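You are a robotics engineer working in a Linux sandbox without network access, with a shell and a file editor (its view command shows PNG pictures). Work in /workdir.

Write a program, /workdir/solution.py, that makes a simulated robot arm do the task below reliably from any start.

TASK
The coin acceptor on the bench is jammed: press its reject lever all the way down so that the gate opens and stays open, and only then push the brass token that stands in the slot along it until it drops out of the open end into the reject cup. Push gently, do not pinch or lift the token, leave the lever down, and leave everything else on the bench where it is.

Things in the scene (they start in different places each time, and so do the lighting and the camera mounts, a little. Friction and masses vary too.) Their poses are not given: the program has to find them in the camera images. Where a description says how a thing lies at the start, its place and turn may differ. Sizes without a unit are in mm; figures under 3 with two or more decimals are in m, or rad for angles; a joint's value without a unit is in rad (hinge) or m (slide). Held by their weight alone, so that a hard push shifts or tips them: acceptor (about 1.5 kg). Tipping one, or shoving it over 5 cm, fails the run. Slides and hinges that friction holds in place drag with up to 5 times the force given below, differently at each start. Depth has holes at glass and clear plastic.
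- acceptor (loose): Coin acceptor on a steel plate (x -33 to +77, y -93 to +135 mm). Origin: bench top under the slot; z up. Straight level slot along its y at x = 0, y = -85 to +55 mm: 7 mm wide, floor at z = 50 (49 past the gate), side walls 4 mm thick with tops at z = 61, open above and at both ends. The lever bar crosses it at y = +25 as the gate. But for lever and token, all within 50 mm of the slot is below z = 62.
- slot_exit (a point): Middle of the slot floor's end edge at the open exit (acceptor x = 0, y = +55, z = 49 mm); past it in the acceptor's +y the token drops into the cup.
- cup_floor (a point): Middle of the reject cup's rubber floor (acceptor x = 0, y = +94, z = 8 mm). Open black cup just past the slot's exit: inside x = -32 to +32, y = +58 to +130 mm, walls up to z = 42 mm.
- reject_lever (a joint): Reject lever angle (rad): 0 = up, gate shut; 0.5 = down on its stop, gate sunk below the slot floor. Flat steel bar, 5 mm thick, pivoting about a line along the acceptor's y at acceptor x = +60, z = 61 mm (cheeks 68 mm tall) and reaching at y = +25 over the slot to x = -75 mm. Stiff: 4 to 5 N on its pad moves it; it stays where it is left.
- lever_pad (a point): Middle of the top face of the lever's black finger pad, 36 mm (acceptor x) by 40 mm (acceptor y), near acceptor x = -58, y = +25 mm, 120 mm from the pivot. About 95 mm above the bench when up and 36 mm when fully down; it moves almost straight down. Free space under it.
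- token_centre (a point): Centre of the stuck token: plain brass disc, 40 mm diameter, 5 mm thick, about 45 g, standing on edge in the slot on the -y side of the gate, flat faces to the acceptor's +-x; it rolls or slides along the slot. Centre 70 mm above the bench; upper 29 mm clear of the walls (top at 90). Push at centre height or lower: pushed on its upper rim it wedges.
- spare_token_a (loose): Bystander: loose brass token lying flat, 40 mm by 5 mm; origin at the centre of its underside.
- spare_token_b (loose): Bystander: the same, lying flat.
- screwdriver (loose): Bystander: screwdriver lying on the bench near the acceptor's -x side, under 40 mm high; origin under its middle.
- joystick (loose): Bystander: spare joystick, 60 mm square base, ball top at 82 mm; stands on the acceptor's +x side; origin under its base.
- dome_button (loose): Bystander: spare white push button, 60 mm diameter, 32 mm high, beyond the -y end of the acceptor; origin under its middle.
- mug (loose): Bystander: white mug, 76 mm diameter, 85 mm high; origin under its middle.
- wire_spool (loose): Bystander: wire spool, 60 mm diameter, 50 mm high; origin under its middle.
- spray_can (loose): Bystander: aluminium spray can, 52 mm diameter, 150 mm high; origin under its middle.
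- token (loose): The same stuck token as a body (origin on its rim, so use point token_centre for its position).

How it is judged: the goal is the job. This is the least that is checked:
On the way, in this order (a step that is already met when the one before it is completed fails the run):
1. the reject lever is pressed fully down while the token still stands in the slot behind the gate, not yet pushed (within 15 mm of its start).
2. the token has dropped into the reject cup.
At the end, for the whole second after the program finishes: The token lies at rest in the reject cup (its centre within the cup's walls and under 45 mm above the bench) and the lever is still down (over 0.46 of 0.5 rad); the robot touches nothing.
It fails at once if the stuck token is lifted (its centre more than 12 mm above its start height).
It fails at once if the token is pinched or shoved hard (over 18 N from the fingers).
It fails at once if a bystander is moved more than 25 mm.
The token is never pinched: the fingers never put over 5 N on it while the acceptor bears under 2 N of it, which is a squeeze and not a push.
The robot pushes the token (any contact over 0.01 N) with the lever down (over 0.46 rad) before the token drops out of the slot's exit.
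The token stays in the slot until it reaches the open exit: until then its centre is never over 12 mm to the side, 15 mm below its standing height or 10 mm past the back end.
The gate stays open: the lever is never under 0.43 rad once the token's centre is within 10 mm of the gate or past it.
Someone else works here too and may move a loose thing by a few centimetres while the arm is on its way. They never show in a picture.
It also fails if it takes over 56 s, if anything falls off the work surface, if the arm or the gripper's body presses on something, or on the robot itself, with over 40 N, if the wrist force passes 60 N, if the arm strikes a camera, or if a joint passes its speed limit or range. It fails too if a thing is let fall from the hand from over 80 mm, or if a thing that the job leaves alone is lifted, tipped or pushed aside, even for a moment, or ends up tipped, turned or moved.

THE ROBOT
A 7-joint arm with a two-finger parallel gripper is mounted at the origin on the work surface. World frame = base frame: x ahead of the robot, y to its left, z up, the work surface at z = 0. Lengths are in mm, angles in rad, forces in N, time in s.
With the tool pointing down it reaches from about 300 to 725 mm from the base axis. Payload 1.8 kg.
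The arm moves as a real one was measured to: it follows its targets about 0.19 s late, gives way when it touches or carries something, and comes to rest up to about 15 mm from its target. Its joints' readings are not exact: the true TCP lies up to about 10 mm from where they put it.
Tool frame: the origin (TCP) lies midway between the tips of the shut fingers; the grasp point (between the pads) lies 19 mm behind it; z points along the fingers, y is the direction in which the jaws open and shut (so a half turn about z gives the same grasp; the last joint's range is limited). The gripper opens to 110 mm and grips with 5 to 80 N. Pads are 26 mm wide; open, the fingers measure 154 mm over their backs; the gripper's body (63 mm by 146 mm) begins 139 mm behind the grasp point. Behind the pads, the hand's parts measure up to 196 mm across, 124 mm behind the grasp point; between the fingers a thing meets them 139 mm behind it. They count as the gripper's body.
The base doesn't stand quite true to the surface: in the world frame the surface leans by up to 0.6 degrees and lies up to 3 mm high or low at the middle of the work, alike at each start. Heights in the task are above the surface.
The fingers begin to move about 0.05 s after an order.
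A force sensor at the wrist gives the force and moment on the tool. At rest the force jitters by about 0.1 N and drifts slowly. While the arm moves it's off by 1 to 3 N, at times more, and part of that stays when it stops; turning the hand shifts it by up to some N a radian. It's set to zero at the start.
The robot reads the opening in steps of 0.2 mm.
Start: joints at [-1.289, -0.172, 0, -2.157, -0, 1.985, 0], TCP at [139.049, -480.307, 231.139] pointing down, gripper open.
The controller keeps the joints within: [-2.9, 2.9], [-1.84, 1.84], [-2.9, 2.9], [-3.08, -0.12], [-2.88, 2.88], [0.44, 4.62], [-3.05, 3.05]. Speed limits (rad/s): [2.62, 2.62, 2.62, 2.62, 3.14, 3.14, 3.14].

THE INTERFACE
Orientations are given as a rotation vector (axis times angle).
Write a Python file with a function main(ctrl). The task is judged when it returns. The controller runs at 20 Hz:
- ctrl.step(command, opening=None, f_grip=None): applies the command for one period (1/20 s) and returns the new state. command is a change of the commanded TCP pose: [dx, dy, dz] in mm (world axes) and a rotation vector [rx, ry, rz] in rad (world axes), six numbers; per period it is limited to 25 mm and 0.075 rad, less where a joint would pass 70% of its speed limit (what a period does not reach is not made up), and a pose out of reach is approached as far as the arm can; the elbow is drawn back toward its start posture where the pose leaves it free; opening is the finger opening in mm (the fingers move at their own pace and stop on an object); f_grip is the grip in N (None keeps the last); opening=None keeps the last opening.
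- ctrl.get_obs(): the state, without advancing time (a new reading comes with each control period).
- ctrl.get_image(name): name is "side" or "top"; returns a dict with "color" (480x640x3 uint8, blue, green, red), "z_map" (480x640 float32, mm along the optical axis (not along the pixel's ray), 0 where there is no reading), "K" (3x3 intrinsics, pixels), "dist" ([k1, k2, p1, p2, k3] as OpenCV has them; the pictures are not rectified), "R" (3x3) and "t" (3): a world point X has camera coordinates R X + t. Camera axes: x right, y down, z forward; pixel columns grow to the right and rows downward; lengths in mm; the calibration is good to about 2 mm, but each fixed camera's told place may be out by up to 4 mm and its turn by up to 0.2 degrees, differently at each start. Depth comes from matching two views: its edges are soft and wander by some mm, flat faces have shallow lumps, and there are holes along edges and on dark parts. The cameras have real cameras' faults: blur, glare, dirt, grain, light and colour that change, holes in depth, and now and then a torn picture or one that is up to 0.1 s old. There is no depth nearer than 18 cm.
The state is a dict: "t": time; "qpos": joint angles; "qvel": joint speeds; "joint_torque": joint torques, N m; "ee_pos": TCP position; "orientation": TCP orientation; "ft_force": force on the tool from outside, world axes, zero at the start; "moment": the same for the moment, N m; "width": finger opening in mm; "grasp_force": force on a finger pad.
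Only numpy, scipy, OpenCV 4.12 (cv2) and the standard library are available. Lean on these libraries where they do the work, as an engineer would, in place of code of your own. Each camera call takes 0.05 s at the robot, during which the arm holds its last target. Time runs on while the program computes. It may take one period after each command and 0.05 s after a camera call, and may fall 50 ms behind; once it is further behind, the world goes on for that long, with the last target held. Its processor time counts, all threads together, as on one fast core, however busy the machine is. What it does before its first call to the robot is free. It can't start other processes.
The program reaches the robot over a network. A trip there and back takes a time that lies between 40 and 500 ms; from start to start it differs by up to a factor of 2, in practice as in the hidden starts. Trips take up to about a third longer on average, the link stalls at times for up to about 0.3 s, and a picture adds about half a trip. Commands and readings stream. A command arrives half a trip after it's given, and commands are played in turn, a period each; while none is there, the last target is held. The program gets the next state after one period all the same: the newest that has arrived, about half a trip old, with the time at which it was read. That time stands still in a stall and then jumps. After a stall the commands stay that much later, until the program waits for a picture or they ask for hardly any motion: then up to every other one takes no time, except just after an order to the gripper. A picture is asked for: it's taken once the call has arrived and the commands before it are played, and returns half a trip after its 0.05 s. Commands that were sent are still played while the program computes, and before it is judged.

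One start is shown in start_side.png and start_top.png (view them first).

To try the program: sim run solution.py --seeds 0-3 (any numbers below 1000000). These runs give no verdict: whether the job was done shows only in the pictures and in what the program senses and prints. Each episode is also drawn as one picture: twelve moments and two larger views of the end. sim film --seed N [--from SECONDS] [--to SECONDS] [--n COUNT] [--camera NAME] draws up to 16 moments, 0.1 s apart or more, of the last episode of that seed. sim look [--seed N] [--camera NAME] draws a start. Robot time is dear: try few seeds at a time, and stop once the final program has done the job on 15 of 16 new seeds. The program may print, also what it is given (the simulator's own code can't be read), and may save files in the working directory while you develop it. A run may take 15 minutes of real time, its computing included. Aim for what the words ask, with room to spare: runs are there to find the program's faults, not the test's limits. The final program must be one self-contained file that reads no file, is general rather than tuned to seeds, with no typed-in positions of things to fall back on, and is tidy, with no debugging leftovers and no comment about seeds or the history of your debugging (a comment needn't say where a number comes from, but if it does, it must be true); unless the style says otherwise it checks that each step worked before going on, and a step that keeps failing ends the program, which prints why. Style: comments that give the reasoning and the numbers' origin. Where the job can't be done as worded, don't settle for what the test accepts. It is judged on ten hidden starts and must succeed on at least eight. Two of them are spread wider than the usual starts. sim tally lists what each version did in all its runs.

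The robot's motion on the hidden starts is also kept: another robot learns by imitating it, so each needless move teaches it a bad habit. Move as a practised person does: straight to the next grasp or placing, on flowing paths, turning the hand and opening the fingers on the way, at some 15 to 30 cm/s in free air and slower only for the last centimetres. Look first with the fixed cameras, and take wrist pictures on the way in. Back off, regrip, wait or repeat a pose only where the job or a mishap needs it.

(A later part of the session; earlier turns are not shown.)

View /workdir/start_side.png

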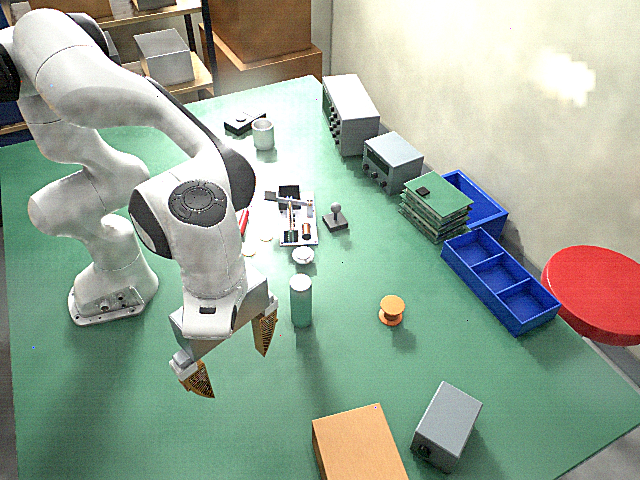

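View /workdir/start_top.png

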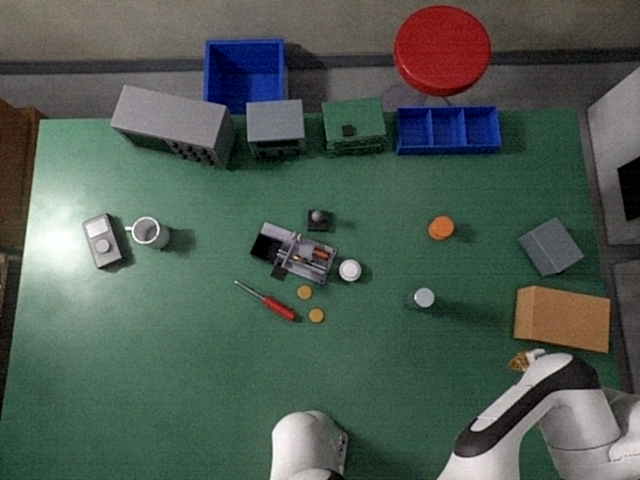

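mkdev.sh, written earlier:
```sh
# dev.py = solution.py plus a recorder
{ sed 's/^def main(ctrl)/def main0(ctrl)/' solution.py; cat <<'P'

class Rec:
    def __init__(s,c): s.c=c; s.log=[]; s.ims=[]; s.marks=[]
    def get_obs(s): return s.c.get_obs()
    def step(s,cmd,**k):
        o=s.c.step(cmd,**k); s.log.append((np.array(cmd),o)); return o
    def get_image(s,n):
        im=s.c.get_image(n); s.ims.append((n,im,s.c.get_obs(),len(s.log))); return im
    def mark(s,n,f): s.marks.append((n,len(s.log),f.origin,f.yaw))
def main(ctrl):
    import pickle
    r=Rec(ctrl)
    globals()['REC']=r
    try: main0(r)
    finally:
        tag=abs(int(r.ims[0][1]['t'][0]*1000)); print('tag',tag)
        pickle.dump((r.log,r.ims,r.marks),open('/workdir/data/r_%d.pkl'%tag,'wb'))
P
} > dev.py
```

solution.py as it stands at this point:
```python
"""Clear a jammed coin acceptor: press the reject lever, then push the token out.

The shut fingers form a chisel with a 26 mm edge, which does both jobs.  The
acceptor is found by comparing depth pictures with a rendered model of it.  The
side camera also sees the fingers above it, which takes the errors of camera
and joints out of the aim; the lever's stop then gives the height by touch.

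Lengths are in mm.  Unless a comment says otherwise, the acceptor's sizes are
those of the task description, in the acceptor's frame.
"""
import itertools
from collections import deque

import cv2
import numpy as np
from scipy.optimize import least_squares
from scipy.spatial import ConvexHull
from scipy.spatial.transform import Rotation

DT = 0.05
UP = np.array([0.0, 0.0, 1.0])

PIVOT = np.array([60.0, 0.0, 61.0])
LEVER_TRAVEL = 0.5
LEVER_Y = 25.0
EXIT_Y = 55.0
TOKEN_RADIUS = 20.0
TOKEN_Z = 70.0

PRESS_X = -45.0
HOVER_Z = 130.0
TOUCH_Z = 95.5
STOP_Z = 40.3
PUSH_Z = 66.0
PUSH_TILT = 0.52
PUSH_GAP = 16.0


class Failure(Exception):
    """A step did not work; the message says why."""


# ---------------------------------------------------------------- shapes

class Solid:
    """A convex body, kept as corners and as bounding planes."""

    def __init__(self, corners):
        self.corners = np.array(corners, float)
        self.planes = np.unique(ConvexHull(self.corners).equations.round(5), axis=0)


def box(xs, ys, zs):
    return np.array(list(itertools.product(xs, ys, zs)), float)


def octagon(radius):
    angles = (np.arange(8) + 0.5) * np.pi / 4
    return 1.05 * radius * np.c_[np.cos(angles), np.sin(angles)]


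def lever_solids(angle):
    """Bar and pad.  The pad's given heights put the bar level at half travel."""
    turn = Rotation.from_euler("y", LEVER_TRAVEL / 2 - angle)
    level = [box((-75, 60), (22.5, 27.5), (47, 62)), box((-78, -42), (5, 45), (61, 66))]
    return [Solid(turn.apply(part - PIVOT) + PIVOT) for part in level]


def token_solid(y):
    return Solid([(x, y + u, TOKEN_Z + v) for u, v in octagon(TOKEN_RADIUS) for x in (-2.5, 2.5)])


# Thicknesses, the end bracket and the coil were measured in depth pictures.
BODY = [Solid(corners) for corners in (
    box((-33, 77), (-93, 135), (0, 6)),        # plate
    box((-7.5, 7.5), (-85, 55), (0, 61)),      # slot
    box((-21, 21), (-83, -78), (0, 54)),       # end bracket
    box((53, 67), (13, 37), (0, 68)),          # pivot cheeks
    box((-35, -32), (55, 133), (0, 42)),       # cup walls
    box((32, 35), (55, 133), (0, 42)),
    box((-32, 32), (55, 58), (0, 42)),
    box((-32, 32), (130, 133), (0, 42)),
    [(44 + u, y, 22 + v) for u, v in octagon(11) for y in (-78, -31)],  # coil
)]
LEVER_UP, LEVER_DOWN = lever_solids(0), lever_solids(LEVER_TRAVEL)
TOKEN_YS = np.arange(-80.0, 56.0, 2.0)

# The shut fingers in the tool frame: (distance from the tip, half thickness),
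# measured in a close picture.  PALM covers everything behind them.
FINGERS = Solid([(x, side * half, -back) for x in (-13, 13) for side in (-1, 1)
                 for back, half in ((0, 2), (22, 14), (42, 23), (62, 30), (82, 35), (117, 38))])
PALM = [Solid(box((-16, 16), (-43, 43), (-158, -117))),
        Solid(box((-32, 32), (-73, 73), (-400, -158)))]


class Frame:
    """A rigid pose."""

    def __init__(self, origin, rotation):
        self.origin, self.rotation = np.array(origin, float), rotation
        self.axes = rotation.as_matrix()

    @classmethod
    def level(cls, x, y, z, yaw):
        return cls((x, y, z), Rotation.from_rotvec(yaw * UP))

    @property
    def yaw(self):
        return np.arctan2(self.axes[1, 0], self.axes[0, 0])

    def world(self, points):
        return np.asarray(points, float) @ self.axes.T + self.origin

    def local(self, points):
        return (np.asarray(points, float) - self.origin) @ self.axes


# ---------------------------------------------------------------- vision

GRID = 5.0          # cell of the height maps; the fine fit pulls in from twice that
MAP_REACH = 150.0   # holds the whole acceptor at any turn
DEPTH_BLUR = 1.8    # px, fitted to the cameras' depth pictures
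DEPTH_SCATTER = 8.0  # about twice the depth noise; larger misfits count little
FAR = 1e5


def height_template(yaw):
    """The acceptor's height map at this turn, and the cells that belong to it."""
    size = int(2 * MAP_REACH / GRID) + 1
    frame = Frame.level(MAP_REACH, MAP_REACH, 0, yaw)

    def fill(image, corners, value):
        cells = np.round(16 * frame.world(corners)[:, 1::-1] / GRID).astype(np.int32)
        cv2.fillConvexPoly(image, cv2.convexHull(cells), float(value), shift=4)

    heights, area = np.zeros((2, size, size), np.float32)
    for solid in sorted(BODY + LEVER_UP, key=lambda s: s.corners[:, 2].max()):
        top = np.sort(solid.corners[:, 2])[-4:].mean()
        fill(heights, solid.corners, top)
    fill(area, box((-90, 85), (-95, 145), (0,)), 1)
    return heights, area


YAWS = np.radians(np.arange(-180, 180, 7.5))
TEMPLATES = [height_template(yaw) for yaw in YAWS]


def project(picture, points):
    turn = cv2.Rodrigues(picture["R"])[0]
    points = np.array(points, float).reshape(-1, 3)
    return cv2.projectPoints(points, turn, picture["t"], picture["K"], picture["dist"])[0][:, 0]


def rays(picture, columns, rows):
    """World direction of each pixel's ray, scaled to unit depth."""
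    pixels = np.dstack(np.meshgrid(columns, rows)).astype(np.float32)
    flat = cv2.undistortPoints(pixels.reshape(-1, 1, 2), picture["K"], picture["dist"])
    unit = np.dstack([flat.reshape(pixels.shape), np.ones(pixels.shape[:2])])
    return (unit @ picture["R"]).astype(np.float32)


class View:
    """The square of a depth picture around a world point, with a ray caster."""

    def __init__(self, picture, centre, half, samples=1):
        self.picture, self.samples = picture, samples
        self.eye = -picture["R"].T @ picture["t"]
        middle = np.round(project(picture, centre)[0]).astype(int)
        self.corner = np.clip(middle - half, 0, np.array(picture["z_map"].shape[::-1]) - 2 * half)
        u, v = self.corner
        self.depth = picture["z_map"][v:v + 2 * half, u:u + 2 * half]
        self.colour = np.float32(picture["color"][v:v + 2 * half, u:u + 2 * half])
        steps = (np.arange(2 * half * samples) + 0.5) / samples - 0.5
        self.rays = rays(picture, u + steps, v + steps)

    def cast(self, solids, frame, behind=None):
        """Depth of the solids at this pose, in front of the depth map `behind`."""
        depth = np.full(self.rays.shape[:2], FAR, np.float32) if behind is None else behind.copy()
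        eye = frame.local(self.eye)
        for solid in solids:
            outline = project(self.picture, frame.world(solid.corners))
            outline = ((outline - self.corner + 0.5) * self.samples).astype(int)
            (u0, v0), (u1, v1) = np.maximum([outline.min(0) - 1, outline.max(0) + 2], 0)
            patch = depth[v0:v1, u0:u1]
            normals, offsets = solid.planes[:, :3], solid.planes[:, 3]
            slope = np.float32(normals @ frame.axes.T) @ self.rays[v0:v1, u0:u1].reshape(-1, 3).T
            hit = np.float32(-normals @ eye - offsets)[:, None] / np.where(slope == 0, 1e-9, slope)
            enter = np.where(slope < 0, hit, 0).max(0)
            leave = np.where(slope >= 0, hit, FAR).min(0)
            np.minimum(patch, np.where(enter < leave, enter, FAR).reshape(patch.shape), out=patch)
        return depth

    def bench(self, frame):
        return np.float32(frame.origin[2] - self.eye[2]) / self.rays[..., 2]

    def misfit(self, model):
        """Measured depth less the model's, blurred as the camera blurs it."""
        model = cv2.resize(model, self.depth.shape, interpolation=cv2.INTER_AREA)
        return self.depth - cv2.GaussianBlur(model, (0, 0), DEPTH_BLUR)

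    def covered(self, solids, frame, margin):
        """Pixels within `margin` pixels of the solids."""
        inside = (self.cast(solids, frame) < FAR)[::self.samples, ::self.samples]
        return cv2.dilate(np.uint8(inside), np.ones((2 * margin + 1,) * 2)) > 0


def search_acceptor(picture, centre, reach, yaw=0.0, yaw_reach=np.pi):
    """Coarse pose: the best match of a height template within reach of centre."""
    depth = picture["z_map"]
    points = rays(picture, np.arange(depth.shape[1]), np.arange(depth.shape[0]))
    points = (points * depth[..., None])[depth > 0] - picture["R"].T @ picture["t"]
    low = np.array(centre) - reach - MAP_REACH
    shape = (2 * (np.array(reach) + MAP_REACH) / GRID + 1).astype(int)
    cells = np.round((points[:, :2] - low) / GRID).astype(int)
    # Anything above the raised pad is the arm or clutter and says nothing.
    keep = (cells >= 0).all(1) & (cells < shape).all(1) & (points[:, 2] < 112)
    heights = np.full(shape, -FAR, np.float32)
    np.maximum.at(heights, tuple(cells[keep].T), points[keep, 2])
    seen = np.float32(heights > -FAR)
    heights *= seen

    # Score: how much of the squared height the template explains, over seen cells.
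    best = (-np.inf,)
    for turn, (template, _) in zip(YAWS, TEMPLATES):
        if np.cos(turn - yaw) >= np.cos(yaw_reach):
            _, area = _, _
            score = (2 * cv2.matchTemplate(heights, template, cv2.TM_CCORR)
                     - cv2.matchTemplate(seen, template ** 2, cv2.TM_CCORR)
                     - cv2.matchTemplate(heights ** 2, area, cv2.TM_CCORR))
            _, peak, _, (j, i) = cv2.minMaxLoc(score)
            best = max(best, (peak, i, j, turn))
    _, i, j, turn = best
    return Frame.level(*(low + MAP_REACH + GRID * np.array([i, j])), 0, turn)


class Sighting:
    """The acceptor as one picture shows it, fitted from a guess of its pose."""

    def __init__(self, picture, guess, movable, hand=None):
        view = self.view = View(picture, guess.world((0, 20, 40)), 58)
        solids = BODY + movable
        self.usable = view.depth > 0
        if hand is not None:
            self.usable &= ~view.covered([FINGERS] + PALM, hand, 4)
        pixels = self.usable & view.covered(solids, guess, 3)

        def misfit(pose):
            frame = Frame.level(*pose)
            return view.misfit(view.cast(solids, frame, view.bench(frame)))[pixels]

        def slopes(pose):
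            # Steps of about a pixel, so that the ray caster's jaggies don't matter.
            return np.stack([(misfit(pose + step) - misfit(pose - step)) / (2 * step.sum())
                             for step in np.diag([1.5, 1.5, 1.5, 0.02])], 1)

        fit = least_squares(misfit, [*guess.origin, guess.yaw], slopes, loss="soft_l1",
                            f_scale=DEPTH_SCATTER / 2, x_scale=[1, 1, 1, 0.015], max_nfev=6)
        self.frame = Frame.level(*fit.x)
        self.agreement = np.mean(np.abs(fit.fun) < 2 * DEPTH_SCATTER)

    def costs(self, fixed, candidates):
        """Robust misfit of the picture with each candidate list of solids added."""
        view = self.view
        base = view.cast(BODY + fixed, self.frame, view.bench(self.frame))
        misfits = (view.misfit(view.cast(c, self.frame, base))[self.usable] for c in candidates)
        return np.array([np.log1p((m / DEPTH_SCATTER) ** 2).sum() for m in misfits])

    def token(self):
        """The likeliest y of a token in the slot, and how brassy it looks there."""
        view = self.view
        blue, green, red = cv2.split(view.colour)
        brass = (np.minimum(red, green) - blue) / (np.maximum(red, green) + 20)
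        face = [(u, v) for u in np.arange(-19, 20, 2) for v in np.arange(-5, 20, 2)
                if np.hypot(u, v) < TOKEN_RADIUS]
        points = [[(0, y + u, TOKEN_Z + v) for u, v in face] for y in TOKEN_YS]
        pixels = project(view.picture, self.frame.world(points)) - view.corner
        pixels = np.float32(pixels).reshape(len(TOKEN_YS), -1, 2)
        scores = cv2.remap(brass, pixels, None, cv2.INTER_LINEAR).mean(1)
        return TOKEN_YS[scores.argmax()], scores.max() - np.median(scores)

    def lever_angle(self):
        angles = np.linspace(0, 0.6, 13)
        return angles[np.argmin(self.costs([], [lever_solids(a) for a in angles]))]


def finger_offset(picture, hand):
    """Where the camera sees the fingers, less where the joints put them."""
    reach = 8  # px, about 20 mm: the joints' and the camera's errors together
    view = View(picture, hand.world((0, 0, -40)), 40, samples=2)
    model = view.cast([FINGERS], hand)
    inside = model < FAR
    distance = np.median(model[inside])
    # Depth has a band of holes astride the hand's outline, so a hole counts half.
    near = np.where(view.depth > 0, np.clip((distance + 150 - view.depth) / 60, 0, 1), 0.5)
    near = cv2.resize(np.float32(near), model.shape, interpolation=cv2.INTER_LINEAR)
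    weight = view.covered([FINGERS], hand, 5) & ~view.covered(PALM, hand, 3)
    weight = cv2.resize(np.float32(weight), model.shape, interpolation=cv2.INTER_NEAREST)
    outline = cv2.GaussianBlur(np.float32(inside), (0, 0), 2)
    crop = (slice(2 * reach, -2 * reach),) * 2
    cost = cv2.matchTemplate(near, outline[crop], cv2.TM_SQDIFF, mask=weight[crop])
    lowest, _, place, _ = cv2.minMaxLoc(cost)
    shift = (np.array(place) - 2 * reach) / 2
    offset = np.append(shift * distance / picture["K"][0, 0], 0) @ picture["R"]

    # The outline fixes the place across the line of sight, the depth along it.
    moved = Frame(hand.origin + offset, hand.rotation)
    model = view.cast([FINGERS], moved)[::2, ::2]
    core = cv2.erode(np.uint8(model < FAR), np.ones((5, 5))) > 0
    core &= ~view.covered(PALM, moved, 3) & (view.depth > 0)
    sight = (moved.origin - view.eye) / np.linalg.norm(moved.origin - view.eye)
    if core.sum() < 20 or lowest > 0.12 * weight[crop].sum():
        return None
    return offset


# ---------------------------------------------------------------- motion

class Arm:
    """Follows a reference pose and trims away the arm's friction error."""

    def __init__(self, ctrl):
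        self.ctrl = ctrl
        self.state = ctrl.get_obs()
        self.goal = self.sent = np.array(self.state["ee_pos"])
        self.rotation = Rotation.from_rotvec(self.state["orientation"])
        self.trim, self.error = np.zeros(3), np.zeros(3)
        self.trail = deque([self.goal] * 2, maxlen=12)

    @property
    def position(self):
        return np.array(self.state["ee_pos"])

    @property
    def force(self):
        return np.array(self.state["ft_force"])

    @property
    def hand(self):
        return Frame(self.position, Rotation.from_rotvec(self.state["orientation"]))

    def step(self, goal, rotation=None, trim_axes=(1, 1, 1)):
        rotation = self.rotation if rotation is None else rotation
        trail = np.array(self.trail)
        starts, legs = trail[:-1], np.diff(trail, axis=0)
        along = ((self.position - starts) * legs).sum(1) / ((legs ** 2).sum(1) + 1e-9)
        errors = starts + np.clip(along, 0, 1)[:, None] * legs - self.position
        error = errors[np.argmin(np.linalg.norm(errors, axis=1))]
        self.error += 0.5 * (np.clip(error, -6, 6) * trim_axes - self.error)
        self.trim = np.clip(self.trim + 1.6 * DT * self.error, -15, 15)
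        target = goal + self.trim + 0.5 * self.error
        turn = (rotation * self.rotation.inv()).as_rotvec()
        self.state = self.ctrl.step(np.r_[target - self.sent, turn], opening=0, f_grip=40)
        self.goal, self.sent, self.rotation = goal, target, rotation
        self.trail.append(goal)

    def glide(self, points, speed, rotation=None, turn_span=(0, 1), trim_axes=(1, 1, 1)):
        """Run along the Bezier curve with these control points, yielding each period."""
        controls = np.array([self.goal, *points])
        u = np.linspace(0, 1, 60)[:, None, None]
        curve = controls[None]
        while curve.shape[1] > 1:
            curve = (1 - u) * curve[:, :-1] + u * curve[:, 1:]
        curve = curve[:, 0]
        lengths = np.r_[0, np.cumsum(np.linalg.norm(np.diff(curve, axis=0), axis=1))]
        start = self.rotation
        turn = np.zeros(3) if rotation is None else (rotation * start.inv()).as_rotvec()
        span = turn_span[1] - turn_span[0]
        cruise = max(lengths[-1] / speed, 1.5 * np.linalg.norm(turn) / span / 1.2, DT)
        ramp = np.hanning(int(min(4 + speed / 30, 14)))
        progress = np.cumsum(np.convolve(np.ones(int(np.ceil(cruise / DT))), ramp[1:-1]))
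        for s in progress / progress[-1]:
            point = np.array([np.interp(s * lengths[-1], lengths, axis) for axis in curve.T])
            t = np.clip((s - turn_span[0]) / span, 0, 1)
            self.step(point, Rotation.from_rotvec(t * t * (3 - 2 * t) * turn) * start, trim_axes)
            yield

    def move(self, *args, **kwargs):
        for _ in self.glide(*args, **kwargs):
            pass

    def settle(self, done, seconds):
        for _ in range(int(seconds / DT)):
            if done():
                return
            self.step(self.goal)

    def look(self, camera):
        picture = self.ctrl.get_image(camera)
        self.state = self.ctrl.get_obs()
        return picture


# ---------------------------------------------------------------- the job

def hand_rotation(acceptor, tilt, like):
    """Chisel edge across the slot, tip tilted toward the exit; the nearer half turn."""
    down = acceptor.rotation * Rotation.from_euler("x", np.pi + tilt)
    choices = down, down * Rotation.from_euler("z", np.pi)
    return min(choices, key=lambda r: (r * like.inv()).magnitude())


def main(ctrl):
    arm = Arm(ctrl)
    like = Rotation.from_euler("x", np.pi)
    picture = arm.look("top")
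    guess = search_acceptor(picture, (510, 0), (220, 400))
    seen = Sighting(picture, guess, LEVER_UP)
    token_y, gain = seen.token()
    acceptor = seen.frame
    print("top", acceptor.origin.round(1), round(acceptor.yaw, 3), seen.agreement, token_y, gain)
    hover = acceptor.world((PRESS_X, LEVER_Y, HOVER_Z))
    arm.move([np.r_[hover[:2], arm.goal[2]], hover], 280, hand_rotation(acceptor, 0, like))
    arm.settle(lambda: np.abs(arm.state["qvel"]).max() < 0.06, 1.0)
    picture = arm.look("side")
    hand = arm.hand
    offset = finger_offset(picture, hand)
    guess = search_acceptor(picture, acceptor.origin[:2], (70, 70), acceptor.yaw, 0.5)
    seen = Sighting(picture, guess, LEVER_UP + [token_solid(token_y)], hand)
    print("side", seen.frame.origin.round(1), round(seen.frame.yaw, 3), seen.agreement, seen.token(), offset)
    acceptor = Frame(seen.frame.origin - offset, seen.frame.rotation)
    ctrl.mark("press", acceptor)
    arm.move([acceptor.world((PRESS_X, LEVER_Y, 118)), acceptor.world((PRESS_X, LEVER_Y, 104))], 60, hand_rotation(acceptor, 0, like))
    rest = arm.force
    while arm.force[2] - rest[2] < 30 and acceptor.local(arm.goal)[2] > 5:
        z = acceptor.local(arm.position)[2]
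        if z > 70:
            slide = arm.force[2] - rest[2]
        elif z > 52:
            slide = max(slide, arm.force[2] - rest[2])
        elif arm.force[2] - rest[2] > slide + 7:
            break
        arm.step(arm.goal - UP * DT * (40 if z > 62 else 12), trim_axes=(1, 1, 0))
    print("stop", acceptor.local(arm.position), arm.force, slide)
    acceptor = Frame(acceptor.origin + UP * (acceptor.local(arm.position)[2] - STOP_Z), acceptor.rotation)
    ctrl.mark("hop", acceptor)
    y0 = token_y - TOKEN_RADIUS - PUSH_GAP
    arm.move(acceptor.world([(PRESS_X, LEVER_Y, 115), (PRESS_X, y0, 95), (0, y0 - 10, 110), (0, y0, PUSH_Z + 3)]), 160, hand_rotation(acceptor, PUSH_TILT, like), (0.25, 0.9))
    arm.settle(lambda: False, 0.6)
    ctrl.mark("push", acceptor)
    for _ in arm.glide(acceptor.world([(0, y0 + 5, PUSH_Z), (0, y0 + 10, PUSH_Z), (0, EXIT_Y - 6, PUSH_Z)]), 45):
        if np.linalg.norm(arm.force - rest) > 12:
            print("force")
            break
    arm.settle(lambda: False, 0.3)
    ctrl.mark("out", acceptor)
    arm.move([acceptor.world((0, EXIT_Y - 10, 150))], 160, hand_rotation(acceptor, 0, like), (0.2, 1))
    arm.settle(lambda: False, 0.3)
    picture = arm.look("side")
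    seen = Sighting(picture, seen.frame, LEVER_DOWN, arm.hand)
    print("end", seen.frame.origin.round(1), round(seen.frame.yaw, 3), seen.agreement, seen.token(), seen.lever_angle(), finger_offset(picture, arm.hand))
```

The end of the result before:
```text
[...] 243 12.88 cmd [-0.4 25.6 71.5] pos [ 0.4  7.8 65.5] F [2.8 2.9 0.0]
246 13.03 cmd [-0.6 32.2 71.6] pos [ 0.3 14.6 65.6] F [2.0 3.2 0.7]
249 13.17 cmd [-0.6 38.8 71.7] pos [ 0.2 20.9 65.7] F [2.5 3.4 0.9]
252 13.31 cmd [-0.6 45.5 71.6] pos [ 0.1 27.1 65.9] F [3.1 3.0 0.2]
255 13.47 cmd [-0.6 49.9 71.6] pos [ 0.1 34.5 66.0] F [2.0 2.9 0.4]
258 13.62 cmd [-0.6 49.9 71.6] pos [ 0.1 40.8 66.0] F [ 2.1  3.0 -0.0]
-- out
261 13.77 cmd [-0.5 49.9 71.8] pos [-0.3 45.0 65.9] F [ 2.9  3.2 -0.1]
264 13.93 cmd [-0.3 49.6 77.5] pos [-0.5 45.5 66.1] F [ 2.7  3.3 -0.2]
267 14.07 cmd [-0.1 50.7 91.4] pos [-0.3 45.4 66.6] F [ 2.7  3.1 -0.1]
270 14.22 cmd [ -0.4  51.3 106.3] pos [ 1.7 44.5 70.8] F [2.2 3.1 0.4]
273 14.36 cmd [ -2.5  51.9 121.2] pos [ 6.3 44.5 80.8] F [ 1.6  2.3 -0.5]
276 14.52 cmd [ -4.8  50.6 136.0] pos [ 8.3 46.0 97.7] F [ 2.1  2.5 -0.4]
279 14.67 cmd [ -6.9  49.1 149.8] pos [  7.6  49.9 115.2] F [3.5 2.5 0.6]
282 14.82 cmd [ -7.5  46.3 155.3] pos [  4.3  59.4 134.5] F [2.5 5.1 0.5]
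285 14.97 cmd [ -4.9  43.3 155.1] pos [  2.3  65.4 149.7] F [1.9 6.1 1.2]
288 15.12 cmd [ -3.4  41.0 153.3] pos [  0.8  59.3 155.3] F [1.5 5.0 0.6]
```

```bash
cd /workdir; cat > f.py <<'E'
import pickle,glob,numpy as np,cv2
from solution import *
L=[]
log,ims=pickle.load(open('data/e1.pkl','rb')); L+=[(im,o) for n,im,o in ims[4:8:2]]
for f in sorted(glob.glob('data/r_*.pkl')): L+=[(x[1],x[2]) for x in pickle.load(open(f,'rb'))[1] if x[0]=='side']
T=[]
for im,o in L:
    hand=Frame(o['ee_pos'],Rotation.from_rotvec(o['orientation'])); V=View(im,hand.world((0,0,-20)),36,4)
    b,g,r=cv2.split(V.colour); c=(r-g)/(r+g+20)
    a=cv2.resize(V.colour.astype(np.uint8),None,fx=4,fy=4,interpolation=cv2.INTER_CUBIC); a2=cv2.resize(cv2.applyColorMap(np.clip(128+c*400,0,255).astype(np.uint8),cv2.COLORMAP_JET),None,fx=4,fy=4,interpolation=0)
    a3=cv2.resize(np.where(V.depth[...,None]>0,cv2.applyColorMap(np.clip((V.depth-1100)/2,0,255).astype(np.uint8),cv2.COLORMAP_JET),0),None,fx=4,fy=4,interpolation=0); a0=a.copy()
    cs=cv2.findContours(np.uint8(V.cast([FINGERS],hand)<FAR),0,1)[0]
    for x in(a,a2,a3): cv2.drawContours(x,cs,-1,(255,0,255))
    T.append(np.vstack([a0,a,a2,a3]))
cv2.imwrite('pics/a.png',np.hstack(T))
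E
python3 f.py
```

View /workdir/pics/a.png

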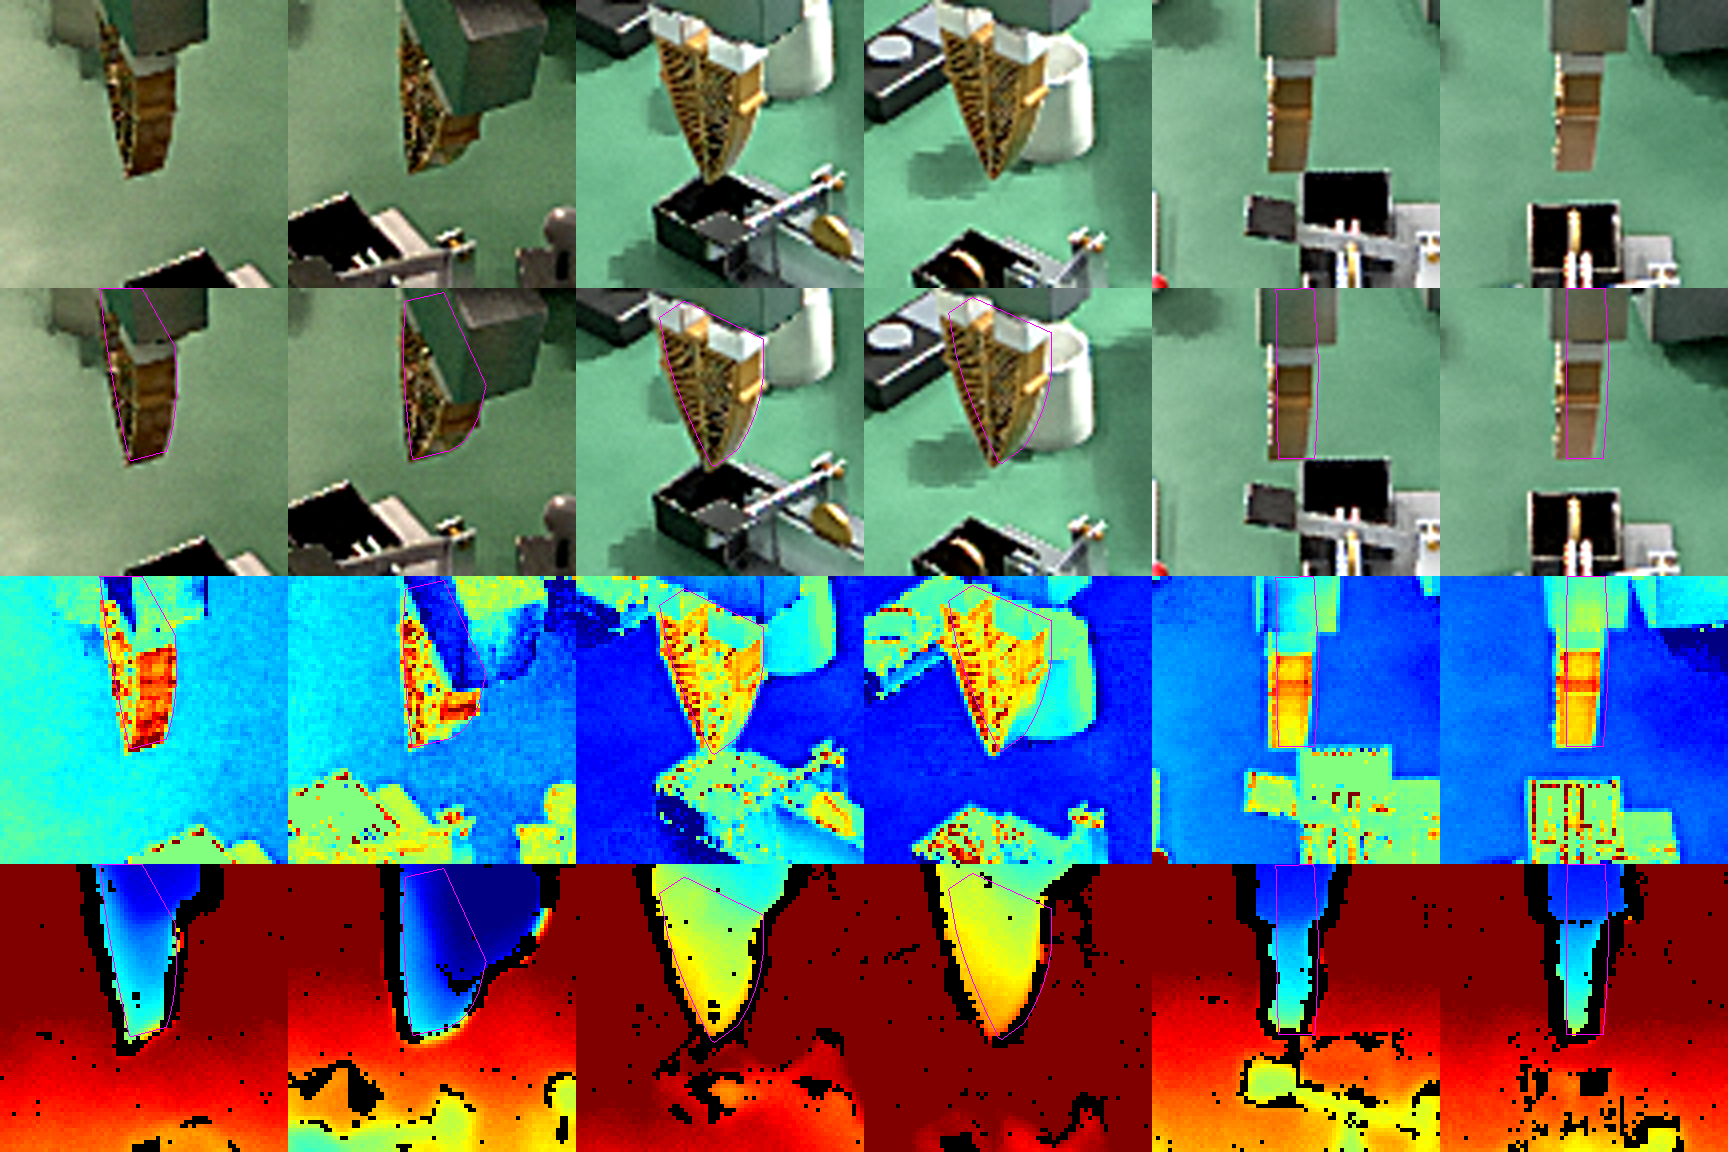

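```bash
cd /workdir; python3 - <<'E'
s=open('solution.py').read()
a=s.index('def finger_offset')
s=s[:a]+'''def finger_offset(picture, hand):
    """Where the camera sees the fingers, less where the joints put them.

    Only the part across the line of sight is found.  It comes from the orange
    fingers' outline in colour, as depth has a lopsided band of holes there.
    Returns None if the outline doesn't stand out.
    """
    samples, reach = 3, 8  # 8 px is about 20 mm: the joints' and the camera's errors together
    view = View(picture, hand.world((0, 0, -40)), 40, samples)
    model = view.cast([FINGERS], hand)
    blue, green, red = cv2.split(view.colour)
    # Capped, so that the ribs' shading doesn't outweigh the outline.
    orange = np.minimum((2 * red - green - blue) / (red + green + blue + 30), 0.15)
    orange = cv2.resize(orange, model.shape, interpolation=cv2.INTER_LINEAR)
    # Positive just inside the outline and negative just outside it.
    inside = np.float32(model < FAR)
    edge = cv2.GaussianBlur(inside, (0, 0), 1) - cv2.GaussianBlur(inside, (0, 0), 1.5 * samples)
    edge[np.kron(view.covered(PALM, hand, 2), np.ones((samples, samples))) > 0] = 0
    edge = edge[(slice(samples * reach, -samples * reach),) * 2]
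    contrast = cv2.matchTemplate(orange, edge, cv2.TM_CCOEFF) / (np.abs(edge).sum() / 2 + 1e-6)
    _, peak, _, place = cv2.minMaxLoc(contrast)
    shift = np.array(place) / samples - reach
    print("contrast", round(peak, 3))
    if peak < 0.04 or np.abs(shift).max() >= reach:
        return None
    distance = np.median(model[model < FAR])
    return np.append(shift * distance / picture["K"][0, 0], 0) @ picture["R"]


# ---------------------------------------------------------------- motion

class Arm:
    """Leads the shut hand along a reference path and trims its friction error."""

    def __init__(self, ctrl):
        self.ctrl = ctrl
        self.state = ctrl.get_obs()
        self.goal = self.sent = self.position
        self.rotation = self.hand.rotation
        self.trim, self.error = np.zeros(3), np.zeros(3)
        # 0.6 s of reference: more than the arm's lag and a network trip together.
        self.trail = deque([self.goal] * 2, maxlen=12)

    @property
    def position(self):
        return np.array(self.state["ee_pos"])

    @property
    def force(self):
        return np.array(self.state["ft_force"])

    @property
    def hand(self):
        return Frame(self.position, Rotation.from_rotvec(self.state["orientation"]))

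    def path_error(self):
        """From the TCP to the nearest point of the recent reference; mere lag gives none."""
        trail = np.array(self.trail)
        starts, legs = trail[:-1], np.diff(trail, axis=0)
        along = ((self.position - starts) * legs).sum(1) / ((legs ** 2).sum(1) + 1e-9)
        errors = starts + np.clip(along, 0, 1)[:, None] * legs - self.position
        return errors[np.argmin(np.linalg.norm(errors, axis=1))]

    def step(self, goal, rotation=None, trim=True):
        """One period.  In fast moves and in contact the error isn't friction's: no trim."""
        rotation = self.rotation if rotation is None else rotation
        slow = np.linalg.norm(np.diff(self.trail, axis=0), axis=1).max() < 90 * DT
        error = np.clip(self.path_error(), -6, 6) if trim and slow else 0
        # PI control, with gains low enough for a loop delay of about 0.4 s.
        self.error += 0.5 * (error - self.error)
        self.trim = np.clip(self.trim + 1.8 * DT * self.error, -15, 15)
        target = goal + self.trim + 0.6 * self.error
        turn = (rotation * self.rotation.inv()).as_rotvec()
        self.state = self.ctrl.step(np.r_[target - self.sent, turn], opening=0, f_grip=40)
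        self.goal, self.sent, self.rotation = goal, target, rotation
        self.trail.append(goal)

    def glide(self, legs, rounding=0.4):
        """Run through (point, speed, rotation) legs without a stop, yielding each period.

        Averaging the path over `rounding` seconds rounds its corners and its ends.
        """
        start = self.rotation
        knots, times = [np.r_[self.goal, 0, 0, 0]], [0.0]
        for point, speed, rotation in legs:
            knots.append(np.r_[point, (rotation * start.inv()).as_rotvec()])
            shift, turn = np.linalg.norm((knots[-1] - knots[-2]).reshape(2, 3), axis=1)
            times.append(times[-1] + max(shift / speed, turn / TURN_SPEED, DT))
        window = np.hanning(int(rounding / DT) + 3)[1:-1]
        clock = np.arange(DT - rounding, times[-1] + rounding + DT, DT)
        path = [np.convolve(np.interp(clock, times, axis), window / window.sum(), "valid")
                for axis in np.transpose(knots)]
        for pose in np.transpose(path):
            self.step(pose[:3], Rotation.from_rotvec(pose[3:]) * start)
            yield

    def move(self, legs, rounding=0.4):
        for _ in self.glide(legs, rounding):
            pass

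    def catch_up(self, speed=25):
        """Hold the reference until the lagging arm has slowed to this speed."""
        for _ in range(20):
            before, then = self.position, self.state["t"]
            self.step(self.goal, trim=False)
            if np.linalg.norm(self.position - before) < speed * (self.state["t"] - then):
                return

    def look(self, camera):
        picture = self.ctrl.get_image(camera)
        self.state = self.ctrl.get_obs()
        return picture


# ---------------------------------------------------------------- the job

class Job:
    """The steps, and what is known so far about the acceptor."""

    def __init__(self, ctrl):
        self.arm = Arm(ctrl)
        self.seen = None           # latest sighting, in its camera's terms
        self.offset = np.zeros(3)  # fingers as the side camera sees them, less the joints' TCP
        self.acceptor = None       # pose in the joints' terms: what the hand aims at
        self.token_y = None
        self.flip = None

    def rotation(self, tilt=0.0):
        """Chisel edge across the slot, the tip leaning toward the exit by `tilt`."""
        return self.acceptor.rotation * Rotation.from_euler("XZ", (np.pi + tilt, self.flip))

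    def survey(self):
        """Find acceptor and token from above while the arm is out of the way."""
        for camera in ("top", "top", "side", "top"):
            picture = self.arm.look(camera)
            seen = Sighting(picture, search_acceptor(picture, *WORK_AREA), LEVER_UP)
            token_y, brass = seen.token()
            print("top", seen.frame.origin.round(1), round(seen.frame.yaw, 3), seen.agreement, token_y, brass)
            if seen.agreement > GOOD_FIT and brass > BRASS:
                self.seen, self.acceptor, self.token_y = seen, seen.frame, token_y
                # Of the chisel's two half turns, this keeps the last joint mid-range.
                self.flip = 0.0 if abs(seen.frame.yaw) < np.pi / 2 else np.pi
                return
        raise Failure("no acceptor with a token in its slot in the pictures")

    def resight(self, lever):
        """Find the acceptor again from the side, wherever it has been moved meanwhile."""
        movable = lever + ([] if self.token_y is None else [token_solid(self.token_y)])
        for _ in range(3):
            picture, last = self.arm.look("side"), self.seen.frame
            seen = Sighting(picture, last, movable, self.arm.hand)
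            if seen.agreement < GOOD_FIT or np.linalg.norm(seen.frame.origin - last.origin) > 18:
                guess = search_acceptor(picture, last.origin[:2], (80, 80), last.yaw, 0.6)
                seen = Sighting(picture, guess, movable, self.arm.hand)
                print("searched")
            print("side", seen.frame.origin.round(1), round(seen.frame.yaw, 3), seen.agreement, seen.token(), seen.lever_angle())
            if seen.agreement > GOOD_FIT:
                self.seen = seen
                self.acceptor = Frame(seen.frame.origin - self.offset, seen.frame.rotation)
                return
        raise Failure("lost sight of the acceptor")

    def hover(self):
        """Go above the pad, where the side camera sees both fingers and acceptor."""
        arm = self.arm
        above = self.acceptor.world((PRESS_X, LEVER_Y, HOVER_Z))
        legs = [(above, 250, self.rotation())]
        away = arm.goal - above
        if np.linalg.norm(away[:2]) > 150:
            # Stay well over the tallest bystander (150) until close to the acceptor.
            brink = above + away * 90 / np.linalg.norm(away[:2])
            legs.insert(0, (np.r_[brink[:2], 200], 290, self.rotation()))
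        arm.move(legs, rounding=0.7)
        arm.catch_up()
        self.resight(LEVER_UP)
        offset = finger_offset(self.seen.view.picture, arm.hand)
        print("offset", offset)
        if offset is not None:
            self.offset = offset
        self.acceptor = Frame(self.seen.frame.origin - self.offset, self.seen.frame.rotation)

    def press(self):
        """Press the pad down to its stop; return the TCP's height there, or None."""
        arm, acceptor = self.arm, self.acceptor
        REC.mark("press", acceptor)
        aim = acceptor.world((PRESS_X, LEVER_Y, 0))
        upright, rest = self.rotation(), arm.force
        velocity, touch, drag, stop = np.zeros(3), None, 0.0, None
        recent = deque(maxlen=6)
        while True:
            height = acceptor.local(arm.position)[2]
            force = arm.force - rest
            if not recent or arm.state["t"] > recent[-1][0]:
                recent.append((arm.state["t"], height))
            if touch is None:
                if force[2] > 3 and height < TOUCH_Z + 15:
                    touch = height
                if height < TOUCH_Z - 20:
                    break
                aside = (aim - arm.goal)[:2]
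                want = np.r_[np.clip(4 * aside, -150, 150), -50 * (np.linalg.norm(aside) < 15)]
            else:
                travel = touch - height
                if travel < 38:
                    drag = max(drag, force[2])
                stalled = len(recent) == recent.maxlen and recent[0][1] - height < 0.8
                if travel > 42 and stalled and force[2] > drag + 3:
                    stop = height
                    break
                if travel > 68:
                    break
                sideways = force[:2] - np.clip(force[:2], -1, 1)
                want = np.r_[np.clip(2 * sideways, -10, 10), -70 if travel < 25 else -25]
            if force[2] > 42 or acceptor.local(arm.goal)[2] < -70:
                break
            velocity += 0.35 * (want - velocity)
            turn = 0.25 * (upright * arm.rotation.inv()).as_rotvec()
            arm.step(arm.goal + velocity * DT, Rotation.from_rotvec(turn) * arm.rotation, trim=touch is None)
        print("touch", touch, "stop", stop, "drag", drag, force)
        self.touch = touch
        REC.mark("unload", acceptor)
        arm.move([(np.r_[arm.goal[:2], arm.position[2] + 12], 250, arm.rotation)], rounding=0.15)
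        return None if stop is None else stop + acceptor.origin[2]

    def open_gate(self):
        for _ in range(3):
            self.hover()
            stop = self.press()
            if stop is not None:
                self.resight(LEVER_DOWN)
                if self.seen.lever_angle() > 0.4:
                    sight = self.seen.frame.world((PRESS_X, LEVER_Y, HOVER_Z)) - self.seen.view.eye
                    self.offset = self.offset + sight * (self.acceptor.origin[2] + STOP_Z - stop) / sight[2]
                    self.acceptor = Frame(self.seen.frame.origin - self.offset, self.seen.frame.rotation)
                    print("offset", self.offset)
                    return
            self.arm.move([(np.r_[self.arm.goal[:2], self.acceptor.origin[2] + HOVER_Z], 200, self.arm.rotation)])
        raise Failure("the lever would not go down to its stop")

    def push(self):
        arm, acceptor = self.arm, self.acceptor
        REC.mark("push", acceptor)
        x, y, z = acceptor.local(arm.goal)
        behind = self.token_y - TOKEN_RADIUS - PUSH_GAP
        legs = [((x, y - 5, max(z, 80)), 160, 0.2),
                ((x * 0.7, behind + 15, max(z, 105)), 160, 0.85),
                ((0, behind - 4, 92), 120, 1),
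                ((0, behind, PUSH_Z), 50, 1),
                ((0, behind + 15, PUSH_Z), 30, 1),
                ((0, EXIT_Y - 4, PUSH_Z), 55, 1)]
        rest = None
        for _ in arm.glide([(acceptor.world(p), speed, self.rotation(share * PUSH_TILT)) for p, speed, share in legs]):
            where = acceptor.local(arm.position)
            if rest is None and where[1] < self.token_y and where[2] < 100 and abs(where[0]) < 20:
                rest = arm.force
            if rest is not None and np.linalg.norm(arm.force - rest) > 7:
                print("blocked", where, arm.force - rest)
                break
        else:
            arm.catch_up(40)
        REC.mark("out", acceptor)
        REC.probe(self)
        y = acceptor.local(arm.position)[1]
        arm.move([(acceptor.world((0, y - 5, 90)), 160, self.rotation(PUSH_TILT)), (acceptor.world((0, y - 10, 145)), 160, self.rotation())])
        arm.catch_up()

    def clear_token(self):
        self.push()
        self.token_y = None
        self.resight(LEVER_DOWN)


def main(ctrl):
    job = Job(ctrl)
    try:
        job.survey()
        job.open_gate()
        job.clear_token()
    except Failure as reason:
        print("Stopped:", reason)
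'''
s=s.replace('PUSH_GAP = 16.0','''PUSH_GAP = 22.0
TURN_SPEED = 0.7
WORK_AREA = (510, 0), (220, 400)
GOOD_FIT = 0.8
BRASS = 0.06''').replace("STOP_Z = 40.3","STOP_Z = 42.0").replace("PRESS_X = -45.0","PRESS_X = -47.0")
open('solution.py','w').write(s)
m=open('mkdev.sh').read()
m=m.replace("def main(ctrl):\n    import","""    def probe(s,job):
        if not PROBE: return
        arm=job.arm; A=job.acceptor
        for _ in range(6): arm.step(arm.goal)
        f=arm.force; z0=A.local(arm.position)
        for _ in range(60):
            arm.step(arm.goal-UP*.5,trim=False)
            if arm.force[2]-f[2]>3: break
        print('WALL from',z0.round(1),'at',A.local(arm.position).round(1),(arm.force-f).round(1))
PROBE=%s
def main(ctrl):\n    import"""%'True').replace("    try: main0(r)\n","    try:\n        main0(r)\n        for _ in range(3):\n            for _ in range(4): ctrl.step(np.zeros(6))\n            r.get_image('side')\n")
open('mkdev.sh','w').write(m)
E
cat > t2.py <<'E'
import pickle,glob,numpy as np
from solution import *
L=[]
log,ims=pickle.load(open('data/e1.pkl','rb')); L+=[(im,o) for n,im,o in ims[4::2]]
for f in sorted(glob.glob('data/r_*.pkl')): L+=[(x[1],x[2]) for x in pickle.load(open(f,'rb'))[1] if x[0]=='side']
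for im,o in L: print(finger_offset(im,Frame(o['ee_pos'],Rotation.from_rotvec(o['orientation']))))
E
python3 t2.py; mkdir -p old; mv data/r_* old; sh mkdev.sh; sim run dev.py --seeds 1-4
```

```text
contrast 0.155
[-2.58328894 -1.31963178 -2.48094904]
contrast 0.171
[-1.71809786  0.25159229 -0.61025206]
contrast 0.183
[-3.00921674 -0.39062191 -1.83426196]
contrast 0.147
[-2.62284598  0.67644297 -0.66241209]
contrast 0.253
[-4.11772993 -1.55400483 -3.35616098]
contrast 0.215
[-6.90922876  1.39417202 -1.94357399]
contrast 0.259
[-4.96652498  1.80484761 -0.67723361]
contrast 0.26
[-5.74802461  2.19515613 -0.68400149]
seed 1: ran (19.15 s, 0.9 s of it while the program computed)
  peaks (forces smoothed over 0.04 s; joint_speed as a share of its limit): {'wrist_N': 27.04, 'joint_speed': 0.32}
  printed:
    top [511.1 177.3  -2.8] 0.417 0.9636316064887493 -34.0 0.21417443
    side [516.3 171.2  -7. ] 0.417 0.9426264343391415 (np.float64(-30.0), np.float32(0.39694178)) 0.0
    contrast 0.26
    offset [-5.26962682 -1.68478502 -4.01491693]
    touch 92.9226940965463 stop 43.76188129463864 drag 10.534645521284316 [-6.10728497 -1.60210676 20.36518822]
    side [517.3 172.3  -5.4] 0.434 0.9766285430134262 (np.float64(52.0), np.float32(0.24465497)) 0.49999999999999994
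    offset [-5.19441366 -1.46870972 -4.19564694]
    WALL from [-0.2 42.8 67.9] at [-1.1 46.5 63.7] [-0.7  0.   3.3]
    side [509.6 171.9  -5.9] 0.43 0.9378257632166791 (np.float64(50.0), np.float32(0.2311298)) 0.49999999999999994
    tag 16950
seed 2: ran (18.1 s, 0.69 s of it while the program computed)
  peaks (forces smoothed over 0.04 s; joint_speed as a share of its limit): {'wrist_N': 28.31, 'joint_speed': 0.4}
  printed:
    top [557.   -7.8  -1.2] -0.351 0.9783815366637453 -14.0 0.16203624
    side [553.4  -7.8   1. ] -0.313 0.9430453312669508 (np.float64(-16.0), np.float32(0.2536199)) 0.0
    contrast 0.183
    offset [-2.02562469  3.9371676   2.51109581]
    touch 96.54014750232707 stop 43.095529957474696 drag 9.811242859272191 [-5.76283169  1.55178035 20.67318042]
    side [553.5  -5.6   1.6] -0.309 0.9419514203375875 (np.float64(-18.0), np.float32(0.27006677)) 0.49999999999999994
    offset [-1.7952946   4.43691035  2.02144385]
    WALL from [ 0.6 50.2 65.7] at [ 0.9 50.4 64.9] [-1.3 -1.   3.1]
    side [555.1  -7.2   1. ] -0.331 0.9551282051282052 (np.float64(54.0), np.float32(0.043088492)) 0.49999999999999994
    tag 1806
seed 3: ran (18.37 s, 0.97 s of it while the program computed)
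  peaks (forces smoothed over 0.04 s; joint_speed as a share of its limit): {'wrist_N': 27.47, 'joint_speed': 0.3}
  printed:
    top [513.  -74.6   3.4] 0.075 0.9622641509433962 -30.0 0.23567215
    side [512.2 -73.1  -5.7] 0.091 0.9495645863570392 (np.float64(-30.0), np.float32(0.36891788)) 0.0
    contrast 0.139
    offset [-3.02214497 -0.39230011 -1.84214234]
    touch 97.32035123934249 stop 45.48710806617272 drag 9.478165996370365 [-5.24255345  1.94679589 19.6204244 ]
    side [514.  -71.1  -6.5] 0.049 0.960078277886497 (np.float64(-32.0), np.float32(0.2655702)) 0.49999999999999994
    offset [-1.10983336  3.70988351 -6.12775702]
    WALL from [-1.5 46.3 64.9] at [-0.9 47.4 64.2] [-0.8 -0.8  3. ]
    side [513.1 -71.9  -6.1] 0.062 0.9772658381327675 (np.float64(-24.0), np.float32(0.04660123)) 0.49999999999999994
    tag 69675
seed 4: ran (17.56 s, 0.68 s of it while the program computed)
  peaks (forces smoothed over 0.04 s; joint_speed as a share of its limit): {'wrist_N': 27.24, 'joint_speed': 0.45}
  printed:
    top [534.6  37.5  -5.9] -0.367 0.976788640087384 -32.0 0.18057947
    side [ 5.329e+02  3.840e+01 -5.000e-01] -0.323 0.9019455252918288 (np.float64(-28.0), np.float32(0.23463058)) 0.0
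    contrast 0.101
    offset [-7.83324777  2.853059   -0.6720393 ]
    touch 91.9245234759425 stop 41.242697995862606 drag 10.074214199261592 [-6.38282914  0.45048653 20.70295388]
    side [5.349e+02 3.890e+01 3.000e-01] -0.341 0.9442282749675746 (np.float64(-30.0), np.float32(0.2440289)) 0.44999999999999996
    offset [-8.50578037  1.13141701  0.88211677]
    WALL from [ 0.2 47.3 65.6] at [ 0.6 47.6 64.9] [-1.3 -0.9  3.6]
    side [535.7  40.1   1.7] -0.36 0.9483919222139118 (np.float64(54.0), np.float32(0.19965437)) 0.49999999999999994
    tag 76727
seed 1 drawn, picture: /workdir/pics/film_15_1.png
seed 2 drawn, picture: /workdir/pics/film_15_2.png
seed 3 drawn, picture: /workdir/pics/film_15_3.png
seed 4 drawn, picture: /workdir/pics/film_15_4.png
4 run
```

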